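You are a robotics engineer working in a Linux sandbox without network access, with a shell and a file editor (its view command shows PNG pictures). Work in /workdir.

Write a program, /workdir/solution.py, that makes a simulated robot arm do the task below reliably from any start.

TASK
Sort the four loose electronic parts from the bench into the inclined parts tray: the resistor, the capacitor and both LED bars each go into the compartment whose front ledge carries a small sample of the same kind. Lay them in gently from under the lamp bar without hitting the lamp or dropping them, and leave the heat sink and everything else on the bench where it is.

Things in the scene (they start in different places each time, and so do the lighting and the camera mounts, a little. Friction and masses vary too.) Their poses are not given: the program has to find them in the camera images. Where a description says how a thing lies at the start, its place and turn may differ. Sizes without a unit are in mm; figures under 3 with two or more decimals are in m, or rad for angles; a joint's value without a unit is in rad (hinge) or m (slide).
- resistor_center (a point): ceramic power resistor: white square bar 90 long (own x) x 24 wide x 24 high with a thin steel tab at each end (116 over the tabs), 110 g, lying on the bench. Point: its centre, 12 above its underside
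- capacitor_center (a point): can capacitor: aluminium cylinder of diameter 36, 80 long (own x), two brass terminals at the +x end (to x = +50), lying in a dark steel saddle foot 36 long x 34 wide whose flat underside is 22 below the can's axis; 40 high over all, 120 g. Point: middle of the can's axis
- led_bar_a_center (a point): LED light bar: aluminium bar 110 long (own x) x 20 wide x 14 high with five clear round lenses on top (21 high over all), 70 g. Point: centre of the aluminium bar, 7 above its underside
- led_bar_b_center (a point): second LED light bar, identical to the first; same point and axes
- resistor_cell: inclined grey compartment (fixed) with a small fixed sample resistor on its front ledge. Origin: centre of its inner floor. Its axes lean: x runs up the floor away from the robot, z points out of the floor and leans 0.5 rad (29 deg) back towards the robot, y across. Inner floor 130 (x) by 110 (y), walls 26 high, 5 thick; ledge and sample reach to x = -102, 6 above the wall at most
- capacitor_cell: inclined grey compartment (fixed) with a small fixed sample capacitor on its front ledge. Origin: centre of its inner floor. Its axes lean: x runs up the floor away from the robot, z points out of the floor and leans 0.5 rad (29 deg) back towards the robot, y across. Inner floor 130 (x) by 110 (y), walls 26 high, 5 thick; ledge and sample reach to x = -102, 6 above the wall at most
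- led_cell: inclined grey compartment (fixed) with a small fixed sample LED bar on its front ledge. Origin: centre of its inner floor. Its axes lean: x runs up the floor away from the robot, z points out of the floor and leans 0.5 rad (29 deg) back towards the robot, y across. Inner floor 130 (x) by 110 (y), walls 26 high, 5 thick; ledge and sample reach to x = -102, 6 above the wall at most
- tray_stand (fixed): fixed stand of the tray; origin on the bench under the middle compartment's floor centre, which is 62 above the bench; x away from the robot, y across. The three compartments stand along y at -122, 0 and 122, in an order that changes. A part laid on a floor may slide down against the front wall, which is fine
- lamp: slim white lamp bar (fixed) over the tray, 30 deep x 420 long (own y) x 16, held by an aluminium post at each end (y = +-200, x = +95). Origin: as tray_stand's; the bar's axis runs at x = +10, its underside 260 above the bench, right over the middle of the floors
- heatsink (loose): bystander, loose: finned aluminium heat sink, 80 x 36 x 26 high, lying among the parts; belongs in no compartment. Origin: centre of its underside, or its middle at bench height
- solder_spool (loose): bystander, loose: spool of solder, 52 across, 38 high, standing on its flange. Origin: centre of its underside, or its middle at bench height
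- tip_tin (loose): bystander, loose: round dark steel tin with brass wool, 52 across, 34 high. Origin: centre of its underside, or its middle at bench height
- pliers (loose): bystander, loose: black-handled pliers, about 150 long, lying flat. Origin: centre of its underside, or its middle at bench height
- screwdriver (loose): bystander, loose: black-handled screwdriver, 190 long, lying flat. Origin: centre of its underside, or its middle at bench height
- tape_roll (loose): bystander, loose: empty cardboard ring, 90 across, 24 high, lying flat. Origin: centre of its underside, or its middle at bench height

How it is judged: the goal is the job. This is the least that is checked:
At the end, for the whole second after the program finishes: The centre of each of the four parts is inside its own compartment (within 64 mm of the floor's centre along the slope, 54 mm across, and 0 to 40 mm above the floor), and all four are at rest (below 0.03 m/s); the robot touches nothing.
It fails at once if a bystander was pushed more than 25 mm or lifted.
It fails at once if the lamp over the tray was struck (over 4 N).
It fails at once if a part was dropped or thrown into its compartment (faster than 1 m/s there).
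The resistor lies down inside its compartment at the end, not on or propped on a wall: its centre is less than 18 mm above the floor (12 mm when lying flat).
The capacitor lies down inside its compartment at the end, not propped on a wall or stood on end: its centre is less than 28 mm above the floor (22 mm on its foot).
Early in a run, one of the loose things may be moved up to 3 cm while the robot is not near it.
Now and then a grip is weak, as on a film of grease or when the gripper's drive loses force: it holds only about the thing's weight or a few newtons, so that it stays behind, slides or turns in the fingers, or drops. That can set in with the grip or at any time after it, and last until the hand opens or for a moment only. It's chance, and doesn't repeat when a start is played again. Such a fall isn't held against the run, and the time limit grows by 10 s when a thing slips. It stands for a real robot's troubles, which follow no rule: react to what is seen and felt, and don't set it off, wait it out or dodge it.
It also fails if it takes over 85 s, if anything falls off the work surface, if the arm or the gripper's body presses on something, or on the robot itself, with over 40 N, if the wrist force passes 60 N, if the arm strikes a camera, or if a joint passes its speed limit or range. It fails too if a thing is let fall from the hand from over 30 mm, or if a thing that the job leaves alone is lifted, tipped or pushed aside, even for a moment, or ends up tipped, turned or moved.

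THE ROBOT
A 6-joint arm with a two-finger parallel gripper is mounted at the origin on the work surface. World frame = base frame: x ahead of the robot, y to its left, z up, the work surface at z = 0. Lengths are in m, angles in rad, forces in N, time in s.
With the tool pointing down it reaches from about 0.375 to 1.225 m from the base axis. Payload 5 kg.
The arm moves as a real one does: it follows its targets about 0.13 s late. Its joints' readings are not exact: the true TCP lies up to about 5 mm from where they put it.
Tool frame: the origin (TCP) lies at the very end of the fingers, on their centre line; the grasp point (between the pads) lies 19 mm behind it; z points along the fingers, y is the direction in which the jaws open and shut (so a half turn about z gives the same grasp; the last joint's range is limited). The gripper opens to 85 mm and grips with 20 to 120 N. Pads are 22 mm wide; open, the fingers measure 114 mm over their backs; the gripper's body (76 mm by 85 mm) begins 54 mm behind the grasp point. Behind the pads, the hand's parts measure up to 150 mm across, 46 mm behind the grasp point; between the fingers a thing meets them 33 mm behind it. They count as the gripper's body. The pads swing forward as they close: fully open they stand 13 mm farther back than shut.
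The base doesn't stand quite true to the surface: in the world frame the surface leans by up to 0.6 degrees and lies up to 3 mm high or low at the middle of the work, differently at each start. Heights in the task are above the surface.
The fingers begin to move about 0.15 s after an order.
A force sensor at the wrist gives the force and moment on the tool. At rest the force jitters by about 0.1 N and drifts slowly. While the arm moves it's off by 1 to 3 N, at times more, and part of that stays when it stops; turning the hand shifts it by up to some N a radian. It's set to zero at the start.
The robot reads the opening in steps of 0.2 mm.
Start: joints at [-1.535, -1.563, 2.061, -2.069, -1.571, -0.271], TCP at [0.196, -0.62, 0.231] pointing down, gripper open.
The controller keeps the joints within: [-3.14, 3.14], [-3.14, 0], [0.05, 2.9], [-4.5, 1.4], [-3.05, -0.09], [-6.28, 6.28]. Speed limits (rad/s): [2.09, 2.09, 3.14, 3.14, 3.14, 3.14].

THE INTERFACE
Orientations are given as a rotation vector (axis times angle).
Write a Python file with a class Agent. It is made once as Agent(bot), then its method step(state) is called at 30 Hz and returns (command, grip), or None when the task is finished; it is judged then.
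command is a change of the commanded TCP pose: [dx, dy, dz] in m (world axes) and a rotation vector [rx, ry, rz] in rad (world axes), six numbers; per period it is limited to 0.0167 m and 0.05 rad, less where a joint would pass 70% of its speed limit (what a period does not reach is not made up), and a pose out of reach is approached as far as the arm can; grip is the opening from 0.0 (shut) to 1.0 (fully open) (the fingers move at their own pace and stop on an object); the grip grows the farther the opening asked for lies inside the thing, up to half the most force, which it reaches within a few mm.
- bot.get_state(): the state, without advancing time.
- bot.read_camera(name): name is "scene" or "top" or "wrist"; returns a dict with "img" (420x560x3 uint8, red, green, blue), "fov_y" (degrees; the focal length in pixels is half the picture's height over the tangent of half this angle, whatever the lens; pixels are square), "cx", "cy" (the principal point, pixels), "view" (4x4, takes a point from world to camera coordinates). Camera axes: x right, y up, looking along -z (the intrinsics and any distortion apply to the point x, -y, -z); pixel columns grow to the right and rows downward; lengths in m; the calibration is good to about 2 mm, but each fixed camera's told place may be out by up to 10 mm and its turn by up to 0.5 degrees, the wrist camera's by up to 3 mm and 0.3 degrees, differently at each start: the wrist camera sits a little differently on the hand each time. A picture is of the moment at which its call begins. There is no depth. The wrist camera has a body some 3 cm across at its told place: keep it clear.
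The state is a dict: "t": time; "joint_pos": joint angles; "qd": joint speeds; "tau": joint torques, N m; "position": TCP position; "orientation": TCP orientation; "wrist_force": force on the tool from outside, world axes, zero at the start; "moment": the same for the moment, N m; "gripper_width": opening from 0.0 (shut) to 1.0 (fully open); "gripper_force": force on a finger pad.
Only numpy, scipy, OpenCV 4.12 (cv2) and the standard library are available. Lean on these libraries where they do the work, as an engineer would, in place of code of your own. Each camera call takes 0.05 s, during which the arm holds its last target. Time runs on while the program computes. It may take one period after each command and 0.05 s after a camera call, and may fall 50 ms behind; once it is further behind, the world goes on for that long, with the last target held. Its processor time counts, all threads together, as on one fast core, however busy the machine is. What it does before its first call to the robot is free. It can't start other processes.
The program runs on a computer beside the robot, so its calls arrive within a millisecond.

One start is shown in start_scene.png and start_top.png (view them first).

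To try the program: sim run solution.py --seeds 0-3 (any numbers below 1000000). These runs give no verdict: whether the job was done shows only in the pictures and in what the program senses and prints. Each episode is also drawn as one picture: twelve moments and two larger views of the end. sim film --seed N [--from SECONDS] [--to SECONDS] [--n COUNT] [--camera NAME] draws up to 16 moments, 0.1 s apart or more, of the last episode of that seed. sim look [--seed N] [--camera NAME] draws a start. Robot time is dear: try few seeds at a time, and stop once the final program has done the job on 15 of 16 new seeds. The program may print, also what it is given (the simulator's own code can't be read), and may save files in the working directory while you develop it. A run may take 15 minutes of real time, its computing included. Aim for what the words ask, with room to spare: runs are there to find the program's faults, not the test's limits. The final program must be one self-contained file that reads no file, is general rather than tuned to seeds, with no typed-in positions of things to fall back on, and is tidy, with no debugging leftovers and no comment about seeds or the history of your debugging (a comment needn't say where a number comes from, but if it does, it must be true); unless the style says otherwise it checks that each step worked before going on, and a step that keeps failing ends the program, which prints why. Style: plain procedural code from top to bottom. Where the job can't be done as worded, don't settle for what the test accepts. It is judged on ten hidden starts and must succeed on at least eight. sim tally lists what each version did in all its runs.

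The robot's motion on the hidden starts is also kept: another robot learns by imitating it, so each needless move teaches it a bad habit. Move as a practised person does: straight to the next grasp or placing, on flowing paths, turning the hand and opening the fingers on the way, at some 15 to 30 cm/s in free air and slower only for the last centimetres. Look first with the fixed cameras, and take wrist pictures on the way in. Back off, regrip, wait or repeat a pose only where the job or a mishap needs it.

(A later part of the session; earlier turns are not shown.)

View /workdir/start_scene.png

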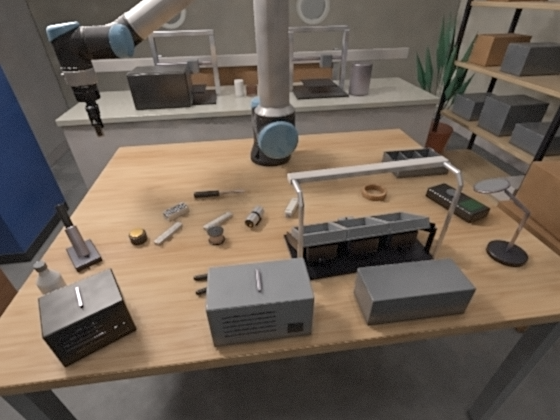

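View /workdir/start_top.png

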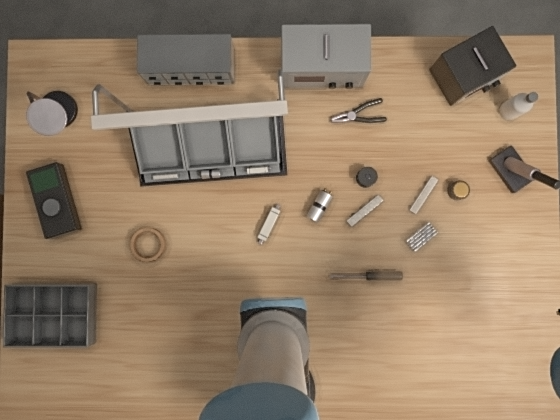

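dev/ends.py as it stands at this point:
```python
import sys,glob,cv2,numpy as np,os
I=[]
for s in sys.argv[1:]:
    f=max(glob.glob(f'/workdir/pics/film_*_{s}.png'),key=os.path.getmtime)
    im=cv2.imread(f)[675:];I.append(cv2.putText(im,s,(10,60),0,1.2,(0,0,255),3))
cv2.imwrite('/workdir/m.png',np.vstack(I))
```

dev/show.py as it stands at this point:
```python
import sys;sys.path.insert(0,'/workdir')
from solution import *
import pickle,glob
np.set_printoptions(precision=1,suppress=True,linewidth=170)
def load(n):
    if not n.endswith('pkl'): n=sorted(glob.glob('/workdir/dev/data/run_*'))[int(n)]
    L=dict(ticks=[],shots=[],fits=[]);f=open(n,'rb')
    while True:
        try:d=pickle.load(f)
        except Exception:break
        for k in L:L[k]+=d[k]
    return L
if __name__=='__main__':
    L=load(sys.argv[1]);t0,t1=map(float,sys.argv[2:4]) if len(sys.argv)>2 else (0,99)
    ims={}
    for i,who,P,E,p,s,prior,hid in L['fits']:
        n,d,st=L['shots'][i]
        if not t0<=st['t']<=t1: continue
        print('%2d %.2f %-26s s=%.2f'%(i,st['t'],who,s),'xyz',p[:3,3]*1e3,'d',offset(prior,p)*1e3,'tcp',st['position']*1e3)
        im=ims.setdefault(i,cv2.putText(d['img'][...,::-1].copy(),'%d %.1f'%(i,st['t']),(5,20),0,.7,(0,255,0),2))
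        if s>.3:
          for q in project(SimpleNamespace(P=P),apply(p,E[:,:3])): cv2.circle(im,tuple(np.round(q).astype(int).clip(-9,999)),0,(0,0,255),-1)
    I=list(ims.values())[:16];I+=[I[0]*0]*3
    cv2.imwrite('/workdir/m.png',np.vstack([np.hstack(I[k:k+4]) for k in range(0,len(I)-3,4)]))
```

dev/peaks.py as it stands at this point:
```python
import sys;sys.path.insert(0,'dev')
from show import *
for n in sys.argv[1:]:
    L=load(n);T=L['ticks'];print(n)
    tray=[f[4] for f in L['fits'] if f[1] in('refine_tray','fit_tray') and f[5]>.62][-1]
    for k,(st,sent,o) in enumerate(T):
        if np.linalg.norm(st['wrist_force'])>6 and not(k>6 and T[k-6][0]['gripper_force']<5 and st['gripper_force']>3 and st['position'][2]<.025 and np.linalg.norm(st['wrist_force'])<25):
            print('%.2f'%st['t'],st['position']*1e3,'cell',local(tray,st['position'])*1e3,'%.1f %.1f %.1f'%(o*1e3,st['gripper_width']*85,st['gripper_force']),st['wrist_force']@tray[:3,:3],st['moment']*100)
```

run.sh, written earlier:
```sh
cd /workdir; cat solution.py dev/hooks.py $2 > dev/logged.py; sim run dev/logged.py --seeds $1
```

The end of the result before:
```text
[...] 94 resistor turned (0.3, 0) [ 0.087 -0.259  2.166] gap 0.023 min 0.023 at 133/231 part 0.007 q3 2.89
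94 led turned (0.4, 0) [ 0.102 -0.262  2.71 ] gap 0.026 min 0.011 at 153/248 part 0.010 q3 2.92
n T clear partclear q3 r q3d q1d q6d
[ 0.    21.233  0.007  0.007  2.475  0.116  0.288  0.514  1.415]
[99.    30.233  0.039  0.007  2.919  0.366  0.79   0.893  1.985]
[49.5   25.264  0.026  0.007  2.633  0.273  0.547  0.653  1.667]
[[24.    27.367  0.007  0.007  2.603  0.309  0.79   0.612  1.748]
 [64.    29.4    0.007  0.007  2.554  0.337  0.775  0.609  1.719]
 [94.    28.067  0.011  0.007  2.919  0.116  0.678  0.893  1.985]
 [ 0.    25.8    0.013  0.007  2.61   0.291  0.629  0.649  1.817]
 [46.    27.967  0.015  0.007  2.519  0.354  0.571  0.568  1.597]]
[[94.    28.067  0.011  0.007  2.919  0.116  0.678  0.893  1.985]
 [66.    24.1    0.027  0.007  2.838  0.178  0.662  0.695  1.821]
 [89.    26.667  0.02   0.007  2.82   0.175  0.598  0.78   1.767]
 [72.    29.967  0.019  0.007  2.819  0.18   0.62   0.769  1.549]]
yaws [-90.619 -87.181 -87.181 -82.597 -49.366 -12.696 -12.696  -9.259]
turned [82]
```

```bash
cd /workdir && awk 'length>120{print FNR": "length}' solution.py; md5sum solution.py; sim run solution.py --seeds 112; cp $(ls -t pics/film_*_112.png | head -1) m.png
```

View /workdir/m.png

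```text
4e3eec2368c819120dec367929fa76ce  solution.py
seed 112: ran (38.15 s, 0.35 s of it while the program computed)
  peaks (forces smoothed over 0.04 s; joint_speed as a share of its limit): {'wrist_N': 9.69, 'joint_speed': 0.66}
  printed:
    10.9 s: capacitor lies in its compartment
    18.8 s: led lies in its compartment
    27.5 s: resistor lies in its compartment
    36.5 s: led lies in its compartment
seed 112 drawn, picture: /workdir/pics/film_50_112.png
1 run
```

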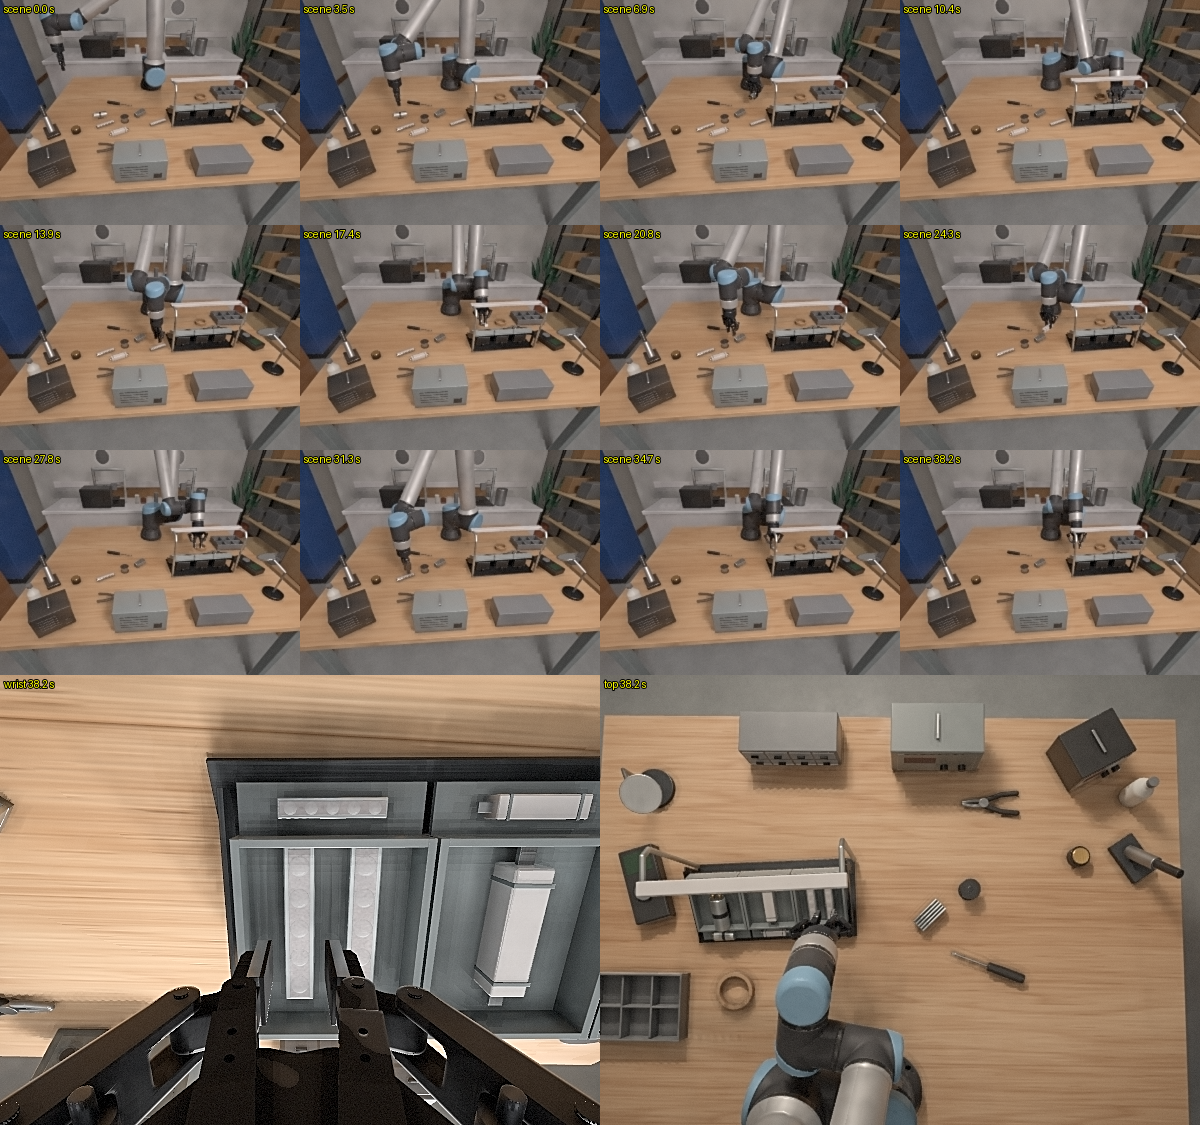

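```bash
cd /workdir && sim run solution.py --seeds 116-119 | grep -v drawn; python3 dev/ends.py 116 117 118 119
```

View /workdir/m.png

```text
seed 116: ran (30.87 s, 0.38 s of it while the program computed)
  peaks (forces smoothed over 0.04 s; joint_speed as a share of its limit): {'wrist_N': 10.05, 'joint_speed': 0.51}
  printed:
    9.9 s: resistor lies in its compartment
    15.8 s: led lies in its compartment
    21.9 s: capacitor lies in its compartment
    29.2 s: led lies in its compartment
seed 117: ran (33.46 s, 0.41 s of it while the program computed)
  peaks (forces smoothed over 0.04 s; joint_speed as a share of its limit): {'wrist_N': 10.97, 'joint_speed': 0.49}
  printed:
    9.7 s: led lies in its compartment
    16.1 s: resistor lies in its compartment
    22.8 s: led lies in its compartment
    31.8 s: capacitor lies in its compartment
seed 118: ran (37.84 s, 0.68 s of it while the program computed)
  peaks (forces smoothed over 0.04 s; joint_speed as a share of its limit): {'wrist_N': 50.74, 'joint_speed': 0.69}
  printed:
    9.7 s: resistor lies in its compartment
    16.6 s: capacitor lies in its compartment
    24.6 s: led lies in its compartment
    28.3 s: led: a finger touched something on the way down
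    35.7 s: led: it is not seen lying in its compartment
    36.5 s: led lies in its compartment
seed 119: ran (35.97 s, 0.42 s of it while the program computed)
  peaks (forces smoothed over 0.04 s; joint_speed as a share of its limit): {'wrist_N': 11.24, 'joint_speed': 0.51}
  printed:
    10.4 s: led lies in its compartment
    18.5 s: capacitor lies in its compartment
    26.8 s: led lies in its compartment
    34.3 s: resistor lies in its compartment
4 run
```

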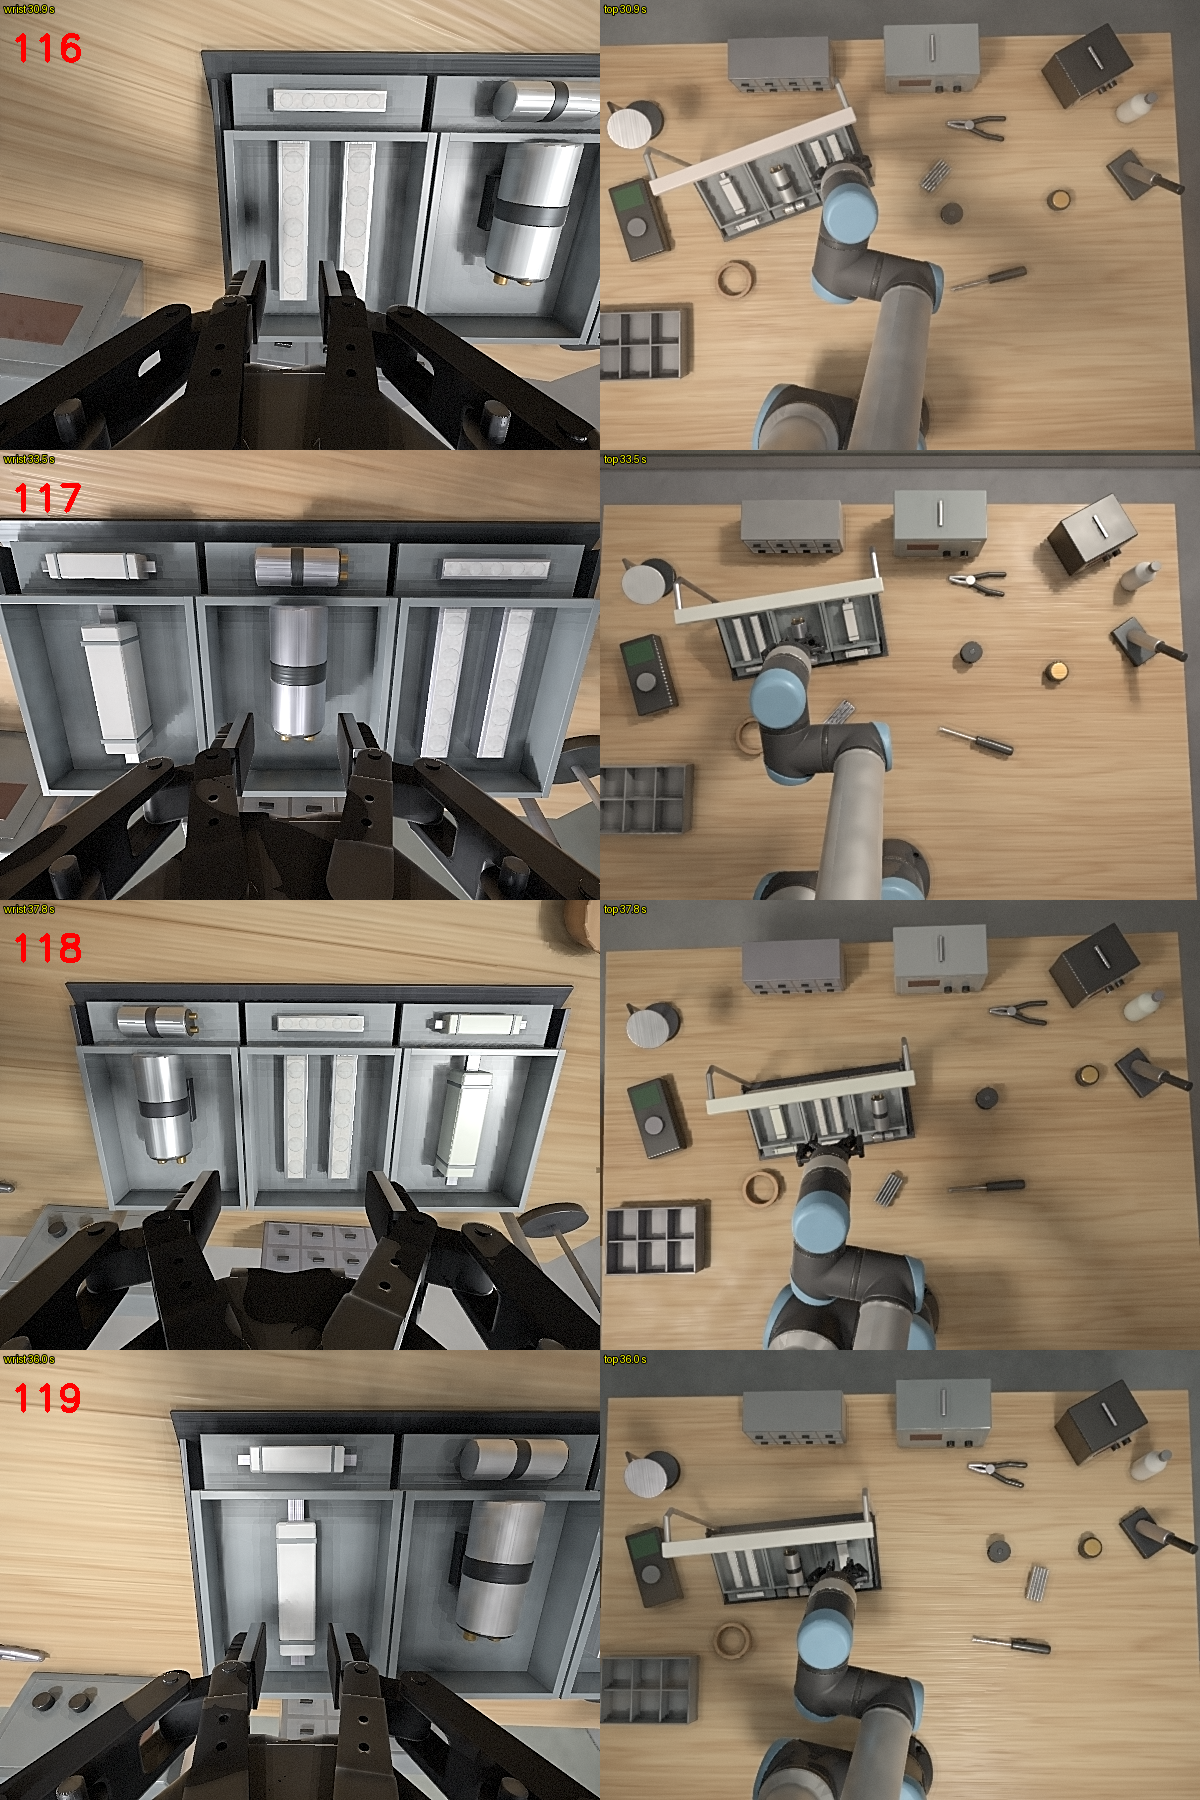

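```bash
cd /workdir && sim film --seed 118 --from 26.4 --to 28.6 --n 12 --camera wrist; cp $(ls -t pics/part_*_118.png | head -1) m3.png; bash dev/run.sh 118; python3 dev/show.py -1 17 40 | cut -c1-150; python3 dev/peaks.py -1
```

View /workdir/m3.png

View /workdir/m.png

```text
picture: /workdir/pics/part_4_118.png
seed 118: ran (36.97 s, 0.28 s of it while the program computed)
  peaks (forces smoothed over 0.04 s; joint_speed as a share of its limit): {'wrist_N': 50.2, 'joint_speed': 0.69}
  printed:
    /workdir/dev/data/run_1799224035626.pkl
    9.3 s: resistor lies in its compartment
    16.2 s: capacitor lies in its compartment
    24.2 s: led lies in its compartment
    27.9 s: led: a finger touched something on the way down
    35.3 s: led lies in its compartment
seed 118 drawn, picture: /workdir/pics/film_55_118.png
1 run
16 18.25 confirm_part:led           s=0.99 xyz [ 679.6 -149.7    0.2] d [ 0.  -0.7  0.2 -0.1  0.3 -4.9] tcp [ 669.5 -161.4  112.4]
17 18.63 confirm_part:led           s=1.00 xyz [ 679.6 -149.3   -0.9] d [ 0.4 -0.1 -1.1 -0.   0.6  2.7] tcp [ 683.6 -157.8   66.1]
18 20.22 check_hold:led             s=1.00 xyz [ 680.5 -155.3   32.7] d [ 0.3  0.  -0.5 -0.2  1.  -2.8] tcp [ 680.6 -155.5   39.5]
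19 21.00 check_hold:led             s=0.84 xyz [ 519.6 -138.3   77.2] d [ 0.2  0.1 -0.5 -0.6 -5.5 -8.3] tcp [ 520.1 -137.9   84. ]
20 21.78 check_hold:led             s=0.50 xyz [397.2 -31.4  90.2] d [-0.   0.9 -0.5 -1.   4.2 11.6] tcp [398.3 -31.2  97. ]
20 21.78 check_hold                 s=0.54 xyz [396.9 -31.8  90.8] d [-0.6  0.8 -0.  -1.  16.6 14.9] tcp [398.3 -31.2  97. ]
21 22.60 check_hold:led             s=0.74 xyz [437.9 143.5  97.7] d [ 0.3  0.1 -0.6 -0.9 -0.7 -3.5] tcp [435.8 143.4 104.2]
21 22.60 check_hold                 s=0.77 xyz [437.  143.4  98.5] d [-0.4  0.2  0.4 -1.   8.5  5.7] tcp [435.8 143.4 104.2]
21 22.60 refine_tray                s=0.96 xyz [513.3 157.6  63.4] d [ 0.8  1.1  0.4  1.9 -0.9 -1.5] tcp [435.8 143.4 104.2]
22 24.22 place:led                  s=0.61 xyz [508.9 176.6  58.4] d [ 8.5  0.5 -3.3 -0.1 68.1 -7.6] tcp [496.1 176.6  83.9]
23 26.83 confirm_part:led           s=1.00 xyz [ 653.8 -273.3   -0.8] d [ -0.2  -0.   -0.8  -0.    0.3 -25.6] tcp [ 646.  -260.7  113.4]
24 27.22 confirm_part:led           s=1.00 xyz [ 653.6 -273.2   -1.2] d [-0.2 -0.1 -0.4 -0.   0.2  2.8] tcp [ 660.1 -270.1   66.4]
25 29.03 refine_tray                s=0.00 xyz [513.3 157.6  63.4] d [-0.  0.  0.  0.  0. -0.] tcp [ 674.5 -282.   150. ]
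25 29.03 refine_tray                s=0.00 xyz [513.3 157.6  63.4] d [-0.  0.  0.  0.  0. -0.] tcp [ 674.5 -282.   150. ]
25 29.03 best_fit:led               s=1.00 xyz [ 658.4 -273.3   -2. ] d [ 0.7 -0.1 -0.3 -0.   0.1 -2.9] tcp [ 674.5 -282.   150. ]
26 29.48 confirm_part:led           s=1.00 xyz [ 657.7 -272.5   -0.6] d [-1.   0.3  1.4 -0.   0.   0.1] tcp [ 669.8 -276.6  124.5]
27 29.87 confirm_part:led           s=1.00 xyz [ 657.5 -272.4   -1.3] d [-0.3 -0.  -0.8 -0.   0.3 -1.6] tcp [ 664.6 -271.4   64.5]
28 31.45 check_hold:led             s=0.92 xyz [ 659.8 -268.2   32.3] d [ -1.3  -0.1  -1.3   0.  -24.   -4.5] tcp [ 660.8 -268.8   38.1]
29 32.23 check_hold:led             s=0.88 xyz [ 519.4 -182.9   69. ] d [ -1.1   0.   -2.6  -0.  -13.7   0.1] tcp [ 520.2 -183.3   76.1]
30 32.92 check_hold:led             s=0.93 xyz [407.9 -65.9  81.1] d [-1.1  0.1 -2.2 -0.1 -7.3 -2. ] tcp [408.5 -66.2  87.8]
31 33.70 check_hold:led             s=0.75 xyz [445.8 105.9  98.7] d [-1.4  0.2  0.3 -0.3 -3.2  3.3] tcp [445.6 105.6 103.1]
31 33.70 refine_tray                s=0.93 xyz [513.4 157.2  63.3] d [-0.  -0.3 -0.1 -0.6  0.6  0.5] tcp [445.6 105.6 103.1]
32 35.32 place:led                  s=0.63 xyz [530.  139.9  73.3] d [-1.4 -0.   1.7  0.   7.1 -8.1] tcp [506.  137.5  89.4]
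-1
27.83 [ 658.6 -270.8   12.2] cell [  60.3 -441.6  -90.6] 26.0 26.0 25.1 [17.   5.3 47.6] [ 41.  279.  -13.4]
27.87 [ 659.7 -271.5   11.7] cell [  61.  -442.5  -91.4] 26.0 26.0 31.2 [21.   4.4 58.8] [  6.5 347.1 -15.9]
27.90 [ 660.7 -271.6   12.1] cell [  62.  -442.7  -91.5] 26.0 26.0 20.7 [13.1  1.3 39.2] [-24.5 242.6 -10.4]
```

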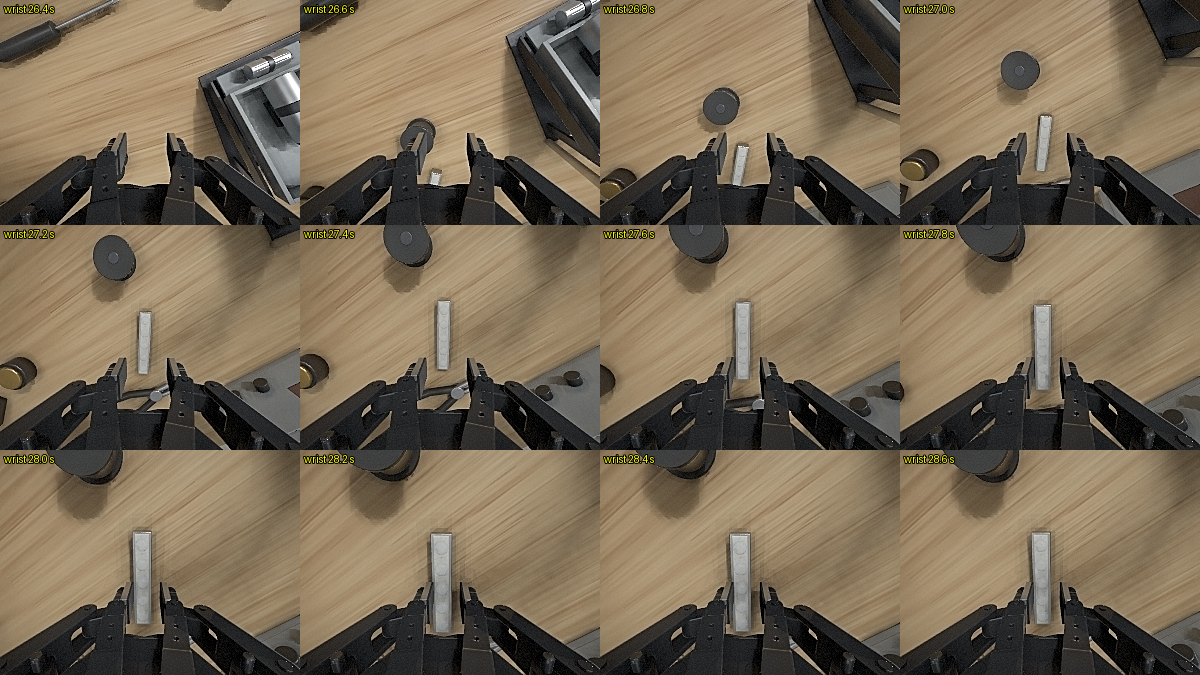

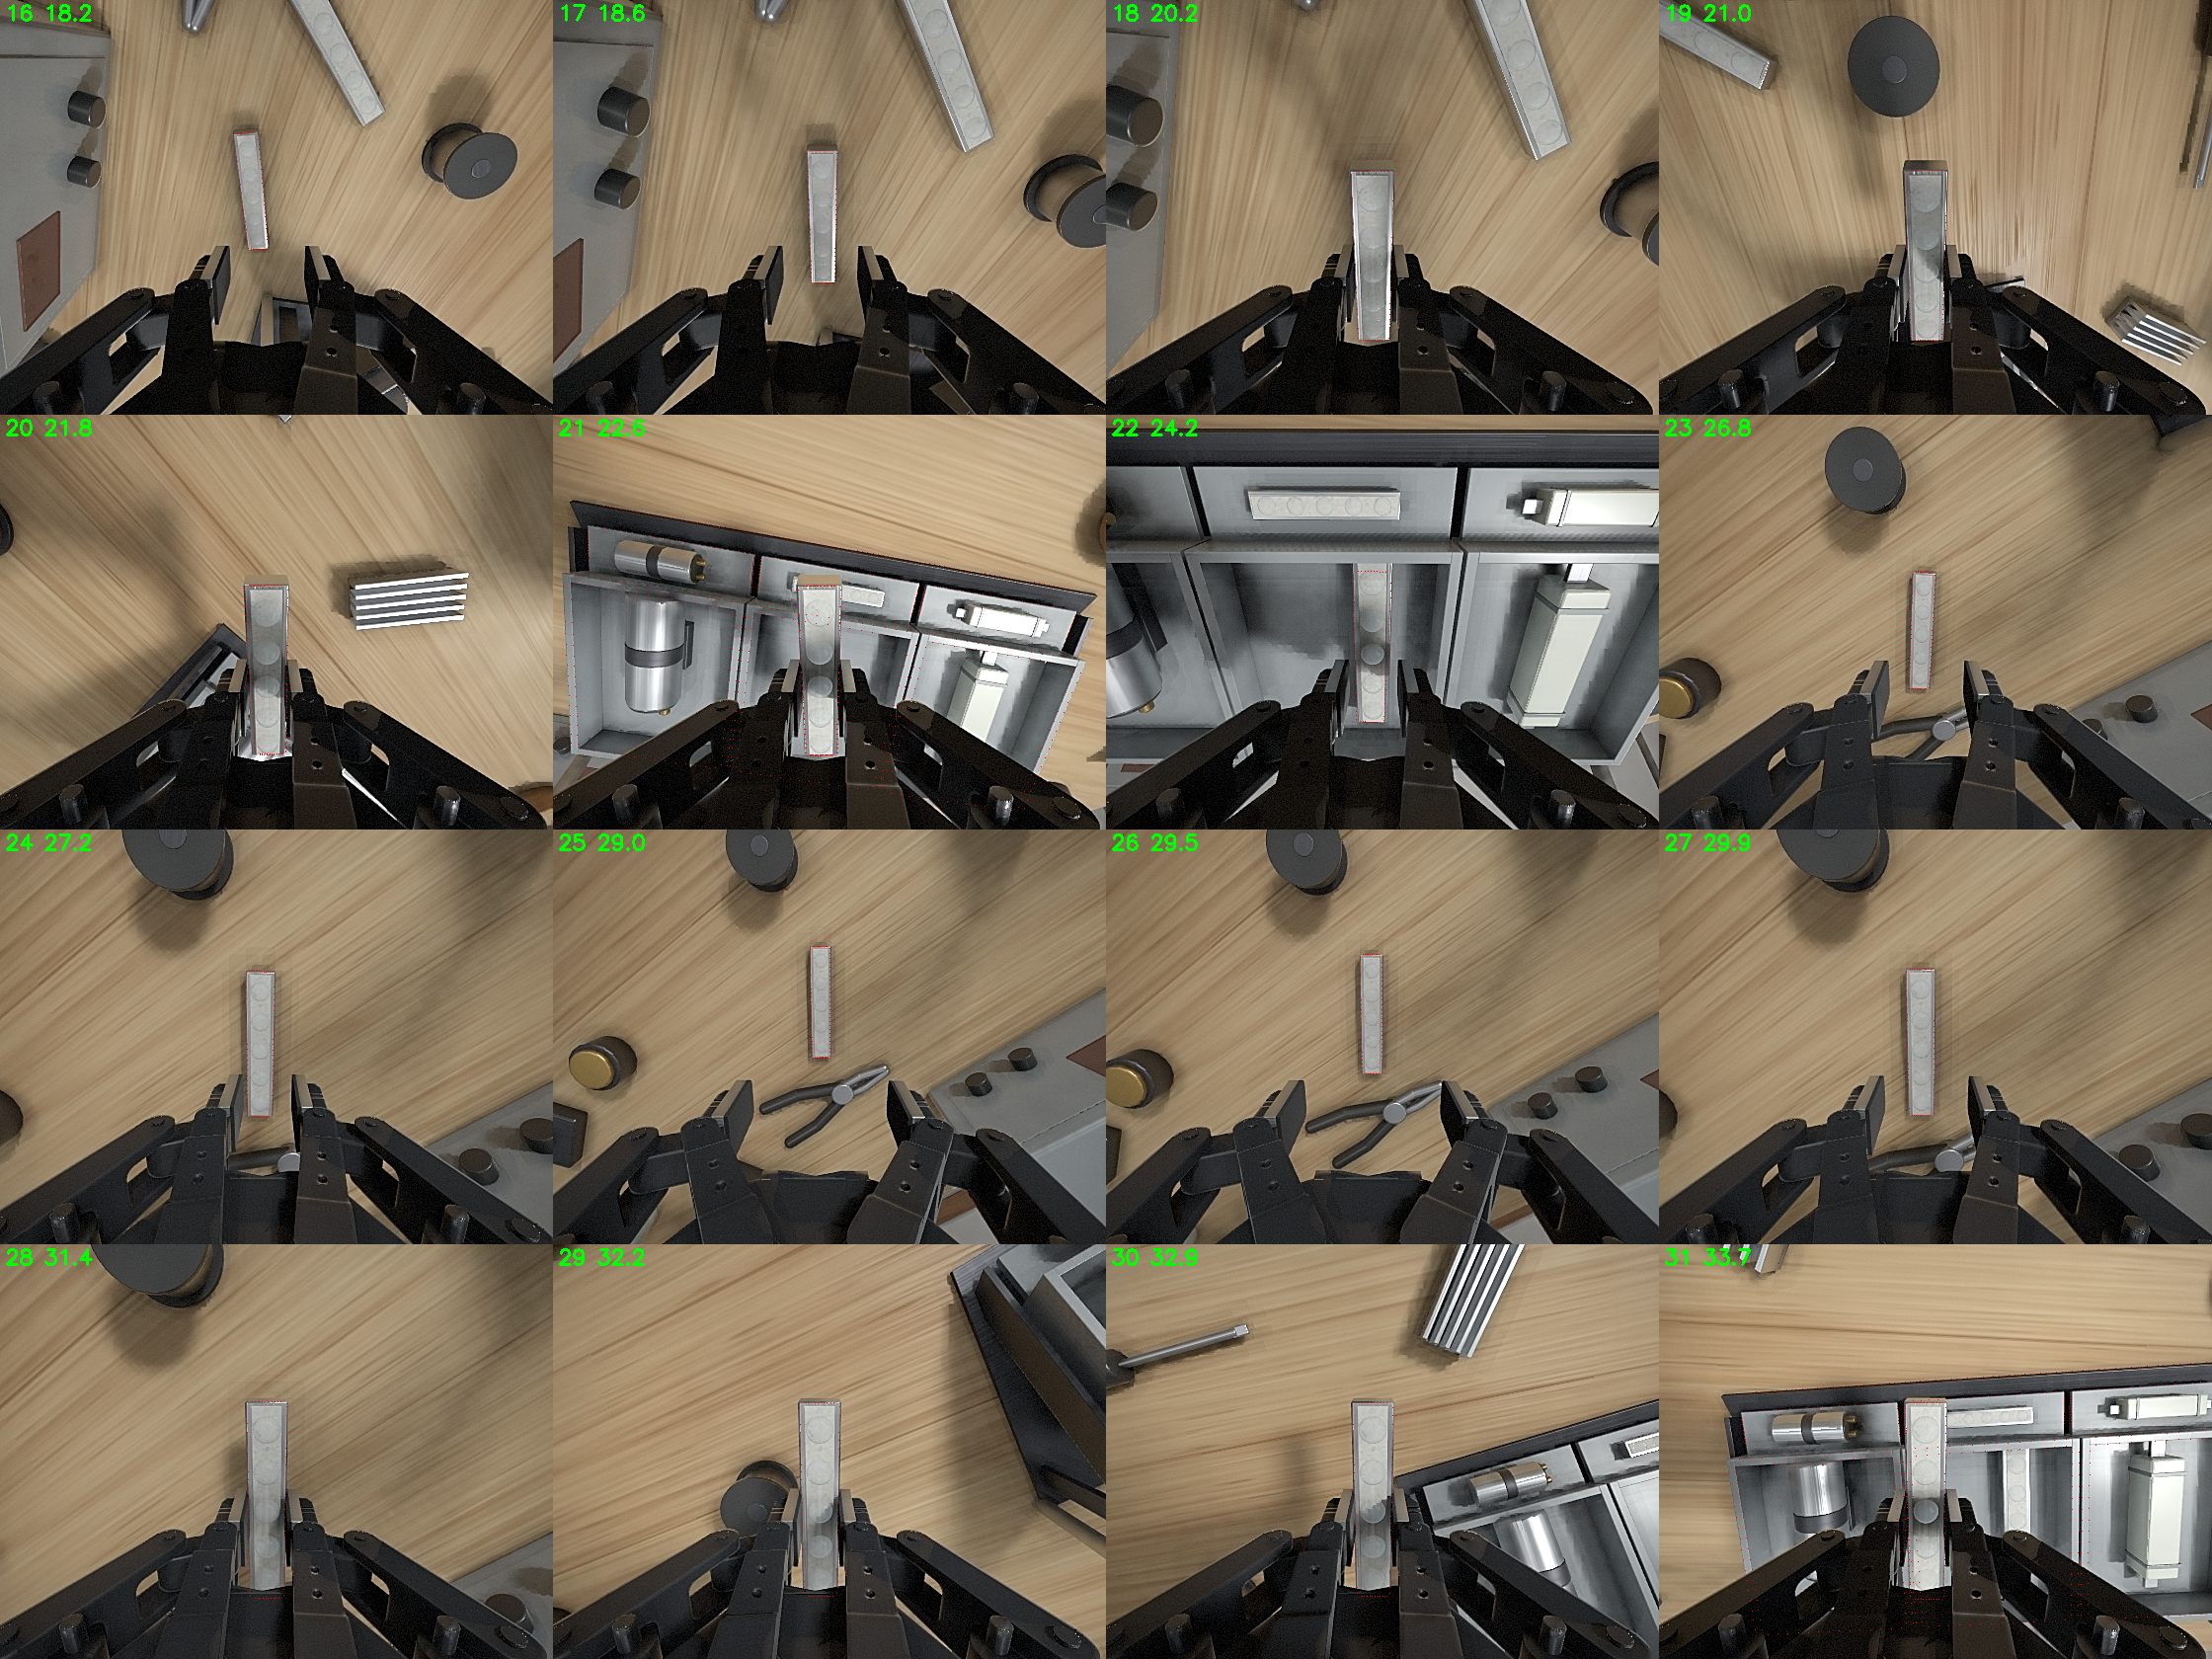

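```bash
cd /workdir && cat > dev/t25.py <<'E'
import sys;sys.path.insert(0,'/workdir/dev')
from show import *
L=load('-1');p=[f[4] for f in L['fits'] if f[0]==24][0]
for st,sent,o in L['ticks']:
    if 26.7<st['t']<28.1: print('%.2f'%st['t'],local(p,st['position'])*1e3,local(p,sent[:3])*1e3,(p[:3,:3].T@measured_hand(st)[:3,2])*100,(p[:3,:3].T@hand_pose(sent)[:3,2])*100,'%.1f %.1f'%(o*1e3,st['gripper_width']*85),st['wrist_force']@p[:3,:3])
E
python3 dev/t25.py
```

```text
26.73 [-34.3   4.2 118.3] [ -5.7   1.6 111.1] [   2.5    0.3 -100. ] [   0.    0. -100.] 40.0 39.9 [ 1.3 -0.4 -0.4]
26.77 [-26.5   4.8 117.7] [ -2.4   1.8 107.4] [   2.6    0.3 -100. ] [   0.    0. -100.] 40.0 39.9 [1.  0.3 1. ]
26.80 [-19.6   5.3 116.5] [ -0.1   2.  103. ] [   2.6    0.2 -100. ] [   0.    0. -100.] 40.0 39.9 [ 0.9 -0.3  1.3]
26.83 [-13.6   5.8 114.6] [ 1.3  2.1 97.9] [   2.6    0.2 -100. ] [   0.    0. -100.] 26.0 39.9 [ 2.  -0.7  1.6]
26.92 [ -3.5   6.5 108.2] [ 1.9  2.1 92.4] [   2.6    0.2 -100. ] [   0.    0. -100.] 26.0 39.9 [ 1.5 -0.8 -0.9]
26.95 [ -1.2   6.7 105.7] [ 2.   2.  86.6] [   2.5    0.2 -100. ] [   0.    0. -100.] 26.0 39.9 [1.1 0.3 0.8]
26.98 [  0.6   6.9 102.8] [ 1.9  1.8 80.7] [   2.6    0.2 -100. ] [   0.    0. -100.] 26.0 39.9 [1.1 0.1 1.3]
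27.02 [ 2.   7.  99.1] [ 1.7  1.6 74.8] [   2.6    0.2 -100. ] [   0.    0. -100.] 26.0 39.9 [1.3 0.4 1.8]
27.05 [ 2.9  7.  94.6] [ 1.4  1.4 69.1] [   2.6    0.2 -100. ] [   0.    0. -100.] 26.0 38.6 [0.6 0.3 0.6]
27.08 [ 3.5  6.9 89.6] [ 1.2  1.1 63.5] [   2.6    0.2 -100. ] [   0.    0. -100.] 26.0 34.1 [ 0.5 -0.4  0.7]
27.12 [ 3.7  6.8 84.2] [ 0.9  0.9 58.2] [   2.6    0.2 -100. ] [   0.    0. -100.] 26.0 29.3 [-0.   0.1 -0. ]
27.15 [ 3.7  6.6 78.7] [ 0.7  0.6 53.3] [   2.6    0.2 -100. ] [   0.    0. -100.] 26.0 26.3 [0.4 0.2 0.3]
27.18 [ 3.6  6.5 73.1] [ 0.5  0.4 48.9] [   2.5    0.2 -100. ] [   0.    0. -100.] 26.0 26.0 [ 0.5 -0.4 -0.5]
27.22 [ 3.4  6.3 67.7] [ 0.3  0.3 45. ] [   2.5    0.1 -100. ] [   0.    0. -100.] 26.0 26.0 [ 0.1 -0.6 -0.6]
27.30 [ 2.6  5.8 56.1] [ 0.2  0.2 41.5] [   2.4    0.1 -100. ] [   0.    0. -100.] 26.0 26.0 [-0.9 -0.4 -1.6]
27.33 [ 2.5  5.7 52.9] [ 0.1  0.1 38.3] [   2.4    0.1 -100. ] [   0.    0. -100.] 26.0 26.0 [-0.8 -0.4 -0. ]
27.37 [ 2.5  5.5 50. ] [ 0.1  0.1 35.4] [   2.4    0.1 -100. ] [   0.    0. -100.] 26.0 26.0 [-0.6 -0.6  0.1]
27.40 [ 2.4  5.4 46.9] [ 0.1  0.1 32.7] [   2.5    0.1 -100. ] [   0.    0. -100.] 26.0 26.0 [ 0.1 -0.3  0.9]
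27.43 [ 2.4  5.3 43.8] [ 0.1  0.  30.1] [   2.5    0.1 -100. ] [   0.    0. -100.] 26.0 26.0 [-0.1  0.4  0.6]
27.47 [ 2.3  5.3 40.8] [ 0.1  0.  27.6] [   2.5    0.1 -100. ] [   0.    0. -100.] 26.0 26.0 [0.2 0.4 0.4]
27.50 [ 2.2  5.2 37.9] [ 0.   0.  25.2] [   2.5    0.1 -100. ] [   0.    0. -100.] 26.0 26.0 [0.7 0.1 0.2]
27.53 [ 2.2  5.2 35.1] [ 0.   0.  22.7] [   2.5    0.1 -100. ] [   0.    0. -100.] 26.0 26.0 [ 0.8  0.  -0.4]
27.57 [ 2.1  5.1 32.4] [ 0.   0.  20.1] [   2.5    0.1 -100. ] [   0.    0. -100.] 26.0 26.0 [ 1.2 -0.4 -0.5]
27.60 [ 2.1  5.1 29.8] [ 0.   0.  17.4] [   2.5    0.1 -100. ] [   0.    0. -100.] 26.0 26.0 [ 0.3 -0.4  0.2]
27.63 [ 2.1  5.1 27.2] [ 0.   0.  14.9] [   2.5    0.1 -100. ] [  -0.    0. -100.] 26.0 26.0 [ 0.5 -0.4 -0.1]
27.67 [ 2.1  5.1 24.6] [ 0.   0.  12.7] [   2.5    0.1 -100. ] [  -0.    0. -100.] 26.0 26.0 [ 0.7 -0.5 -0.3]
27.70 [ 2.1  5.1 22. ] [ 0.   0.  10.8] [   2.5    0.1 -100. ] [  -0.    0. -100.] 26.0 26.0 [ 0.1 -0.1 -0.2]
27.73 [ 2.1  5.1 19.5] [ 0.  -0.   9.1] [   2.5    0.1 -100. ] [  -0.    0. -100.] 26.0 26.0 [0.1 0.2 0.3]
27.77 [ 2.   5.1 17.1] [-0.  -0.   7.7] [   2.5    0.1 -100. ] [  -0.    0. -100.] 26.0 26.0 [-0.   0.5  0. ]
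27.80 [ 2.   5.1 14.8] [0.  0.  6.5] [   2.5    0.1 -100. ] [  -0.    0. -100.] 26.0 26.0 [-0.6  0.8  1.8]
27.83 [ 2.6  4.9 13.4] [ 2.5  4.9 16.4] [   2.6    0.1 -100. ] [  -0.    0. -100.] 26.0 26.0 [-9.7 -1.8 49.9]
27.87 [ 3.9  5.  13. ] [ 2.5  4.9 16.6] [   2.9    0.1 -100. ] [  -0.    0. -100.] 26.0 26.0 [-10.6  -3.8  61.6]
27.90 [ 4.8  5.4 13.4] [ 2.5  4.9 17.1] [   3.    0. -100.] [  -0.    0. -100.] 26.0 26.0 [-6.5 -4.3 40.6]
27.93 [ 5.   6.6 14.3] [ 2.4  4.8 18.1] [   2.9    0.1 -100. ] [  -0.    0. -100.] 26.0 26.0 [-2.5 -0.5 16.3]
27.97 [ 4.8  7.7 15.1] [ 2.4  4.7 19.7] [   2.7    0.1 -100. ] [  -0.    0. -100.] 26.0 26.0 [0.2 0.1 0.2]
28.00 [ 4.5  8.5 15.8] [ 2.3  4.5 21.9] [   2.6    0.1 -100. ] [  -0.    0. -100.] 26.0 26.0 [-0.4  0.  -0. ]
28.03 [ 4.3  9.  16.7] [ 2.1  4.2 24.9] [   2.5    0.1 -100. ] [  -0.    0. -100.] 26.0 26.0 [-0.3 -0.1 -0.2]
28.07 [ 4.3  9.3 18. ] [ 2.   3.9 28.6] [   2.5    0.1 -100. ] [  -0.    0. -100.] 26.0 26.0 [-0.2 -0.4 -0.3]
```

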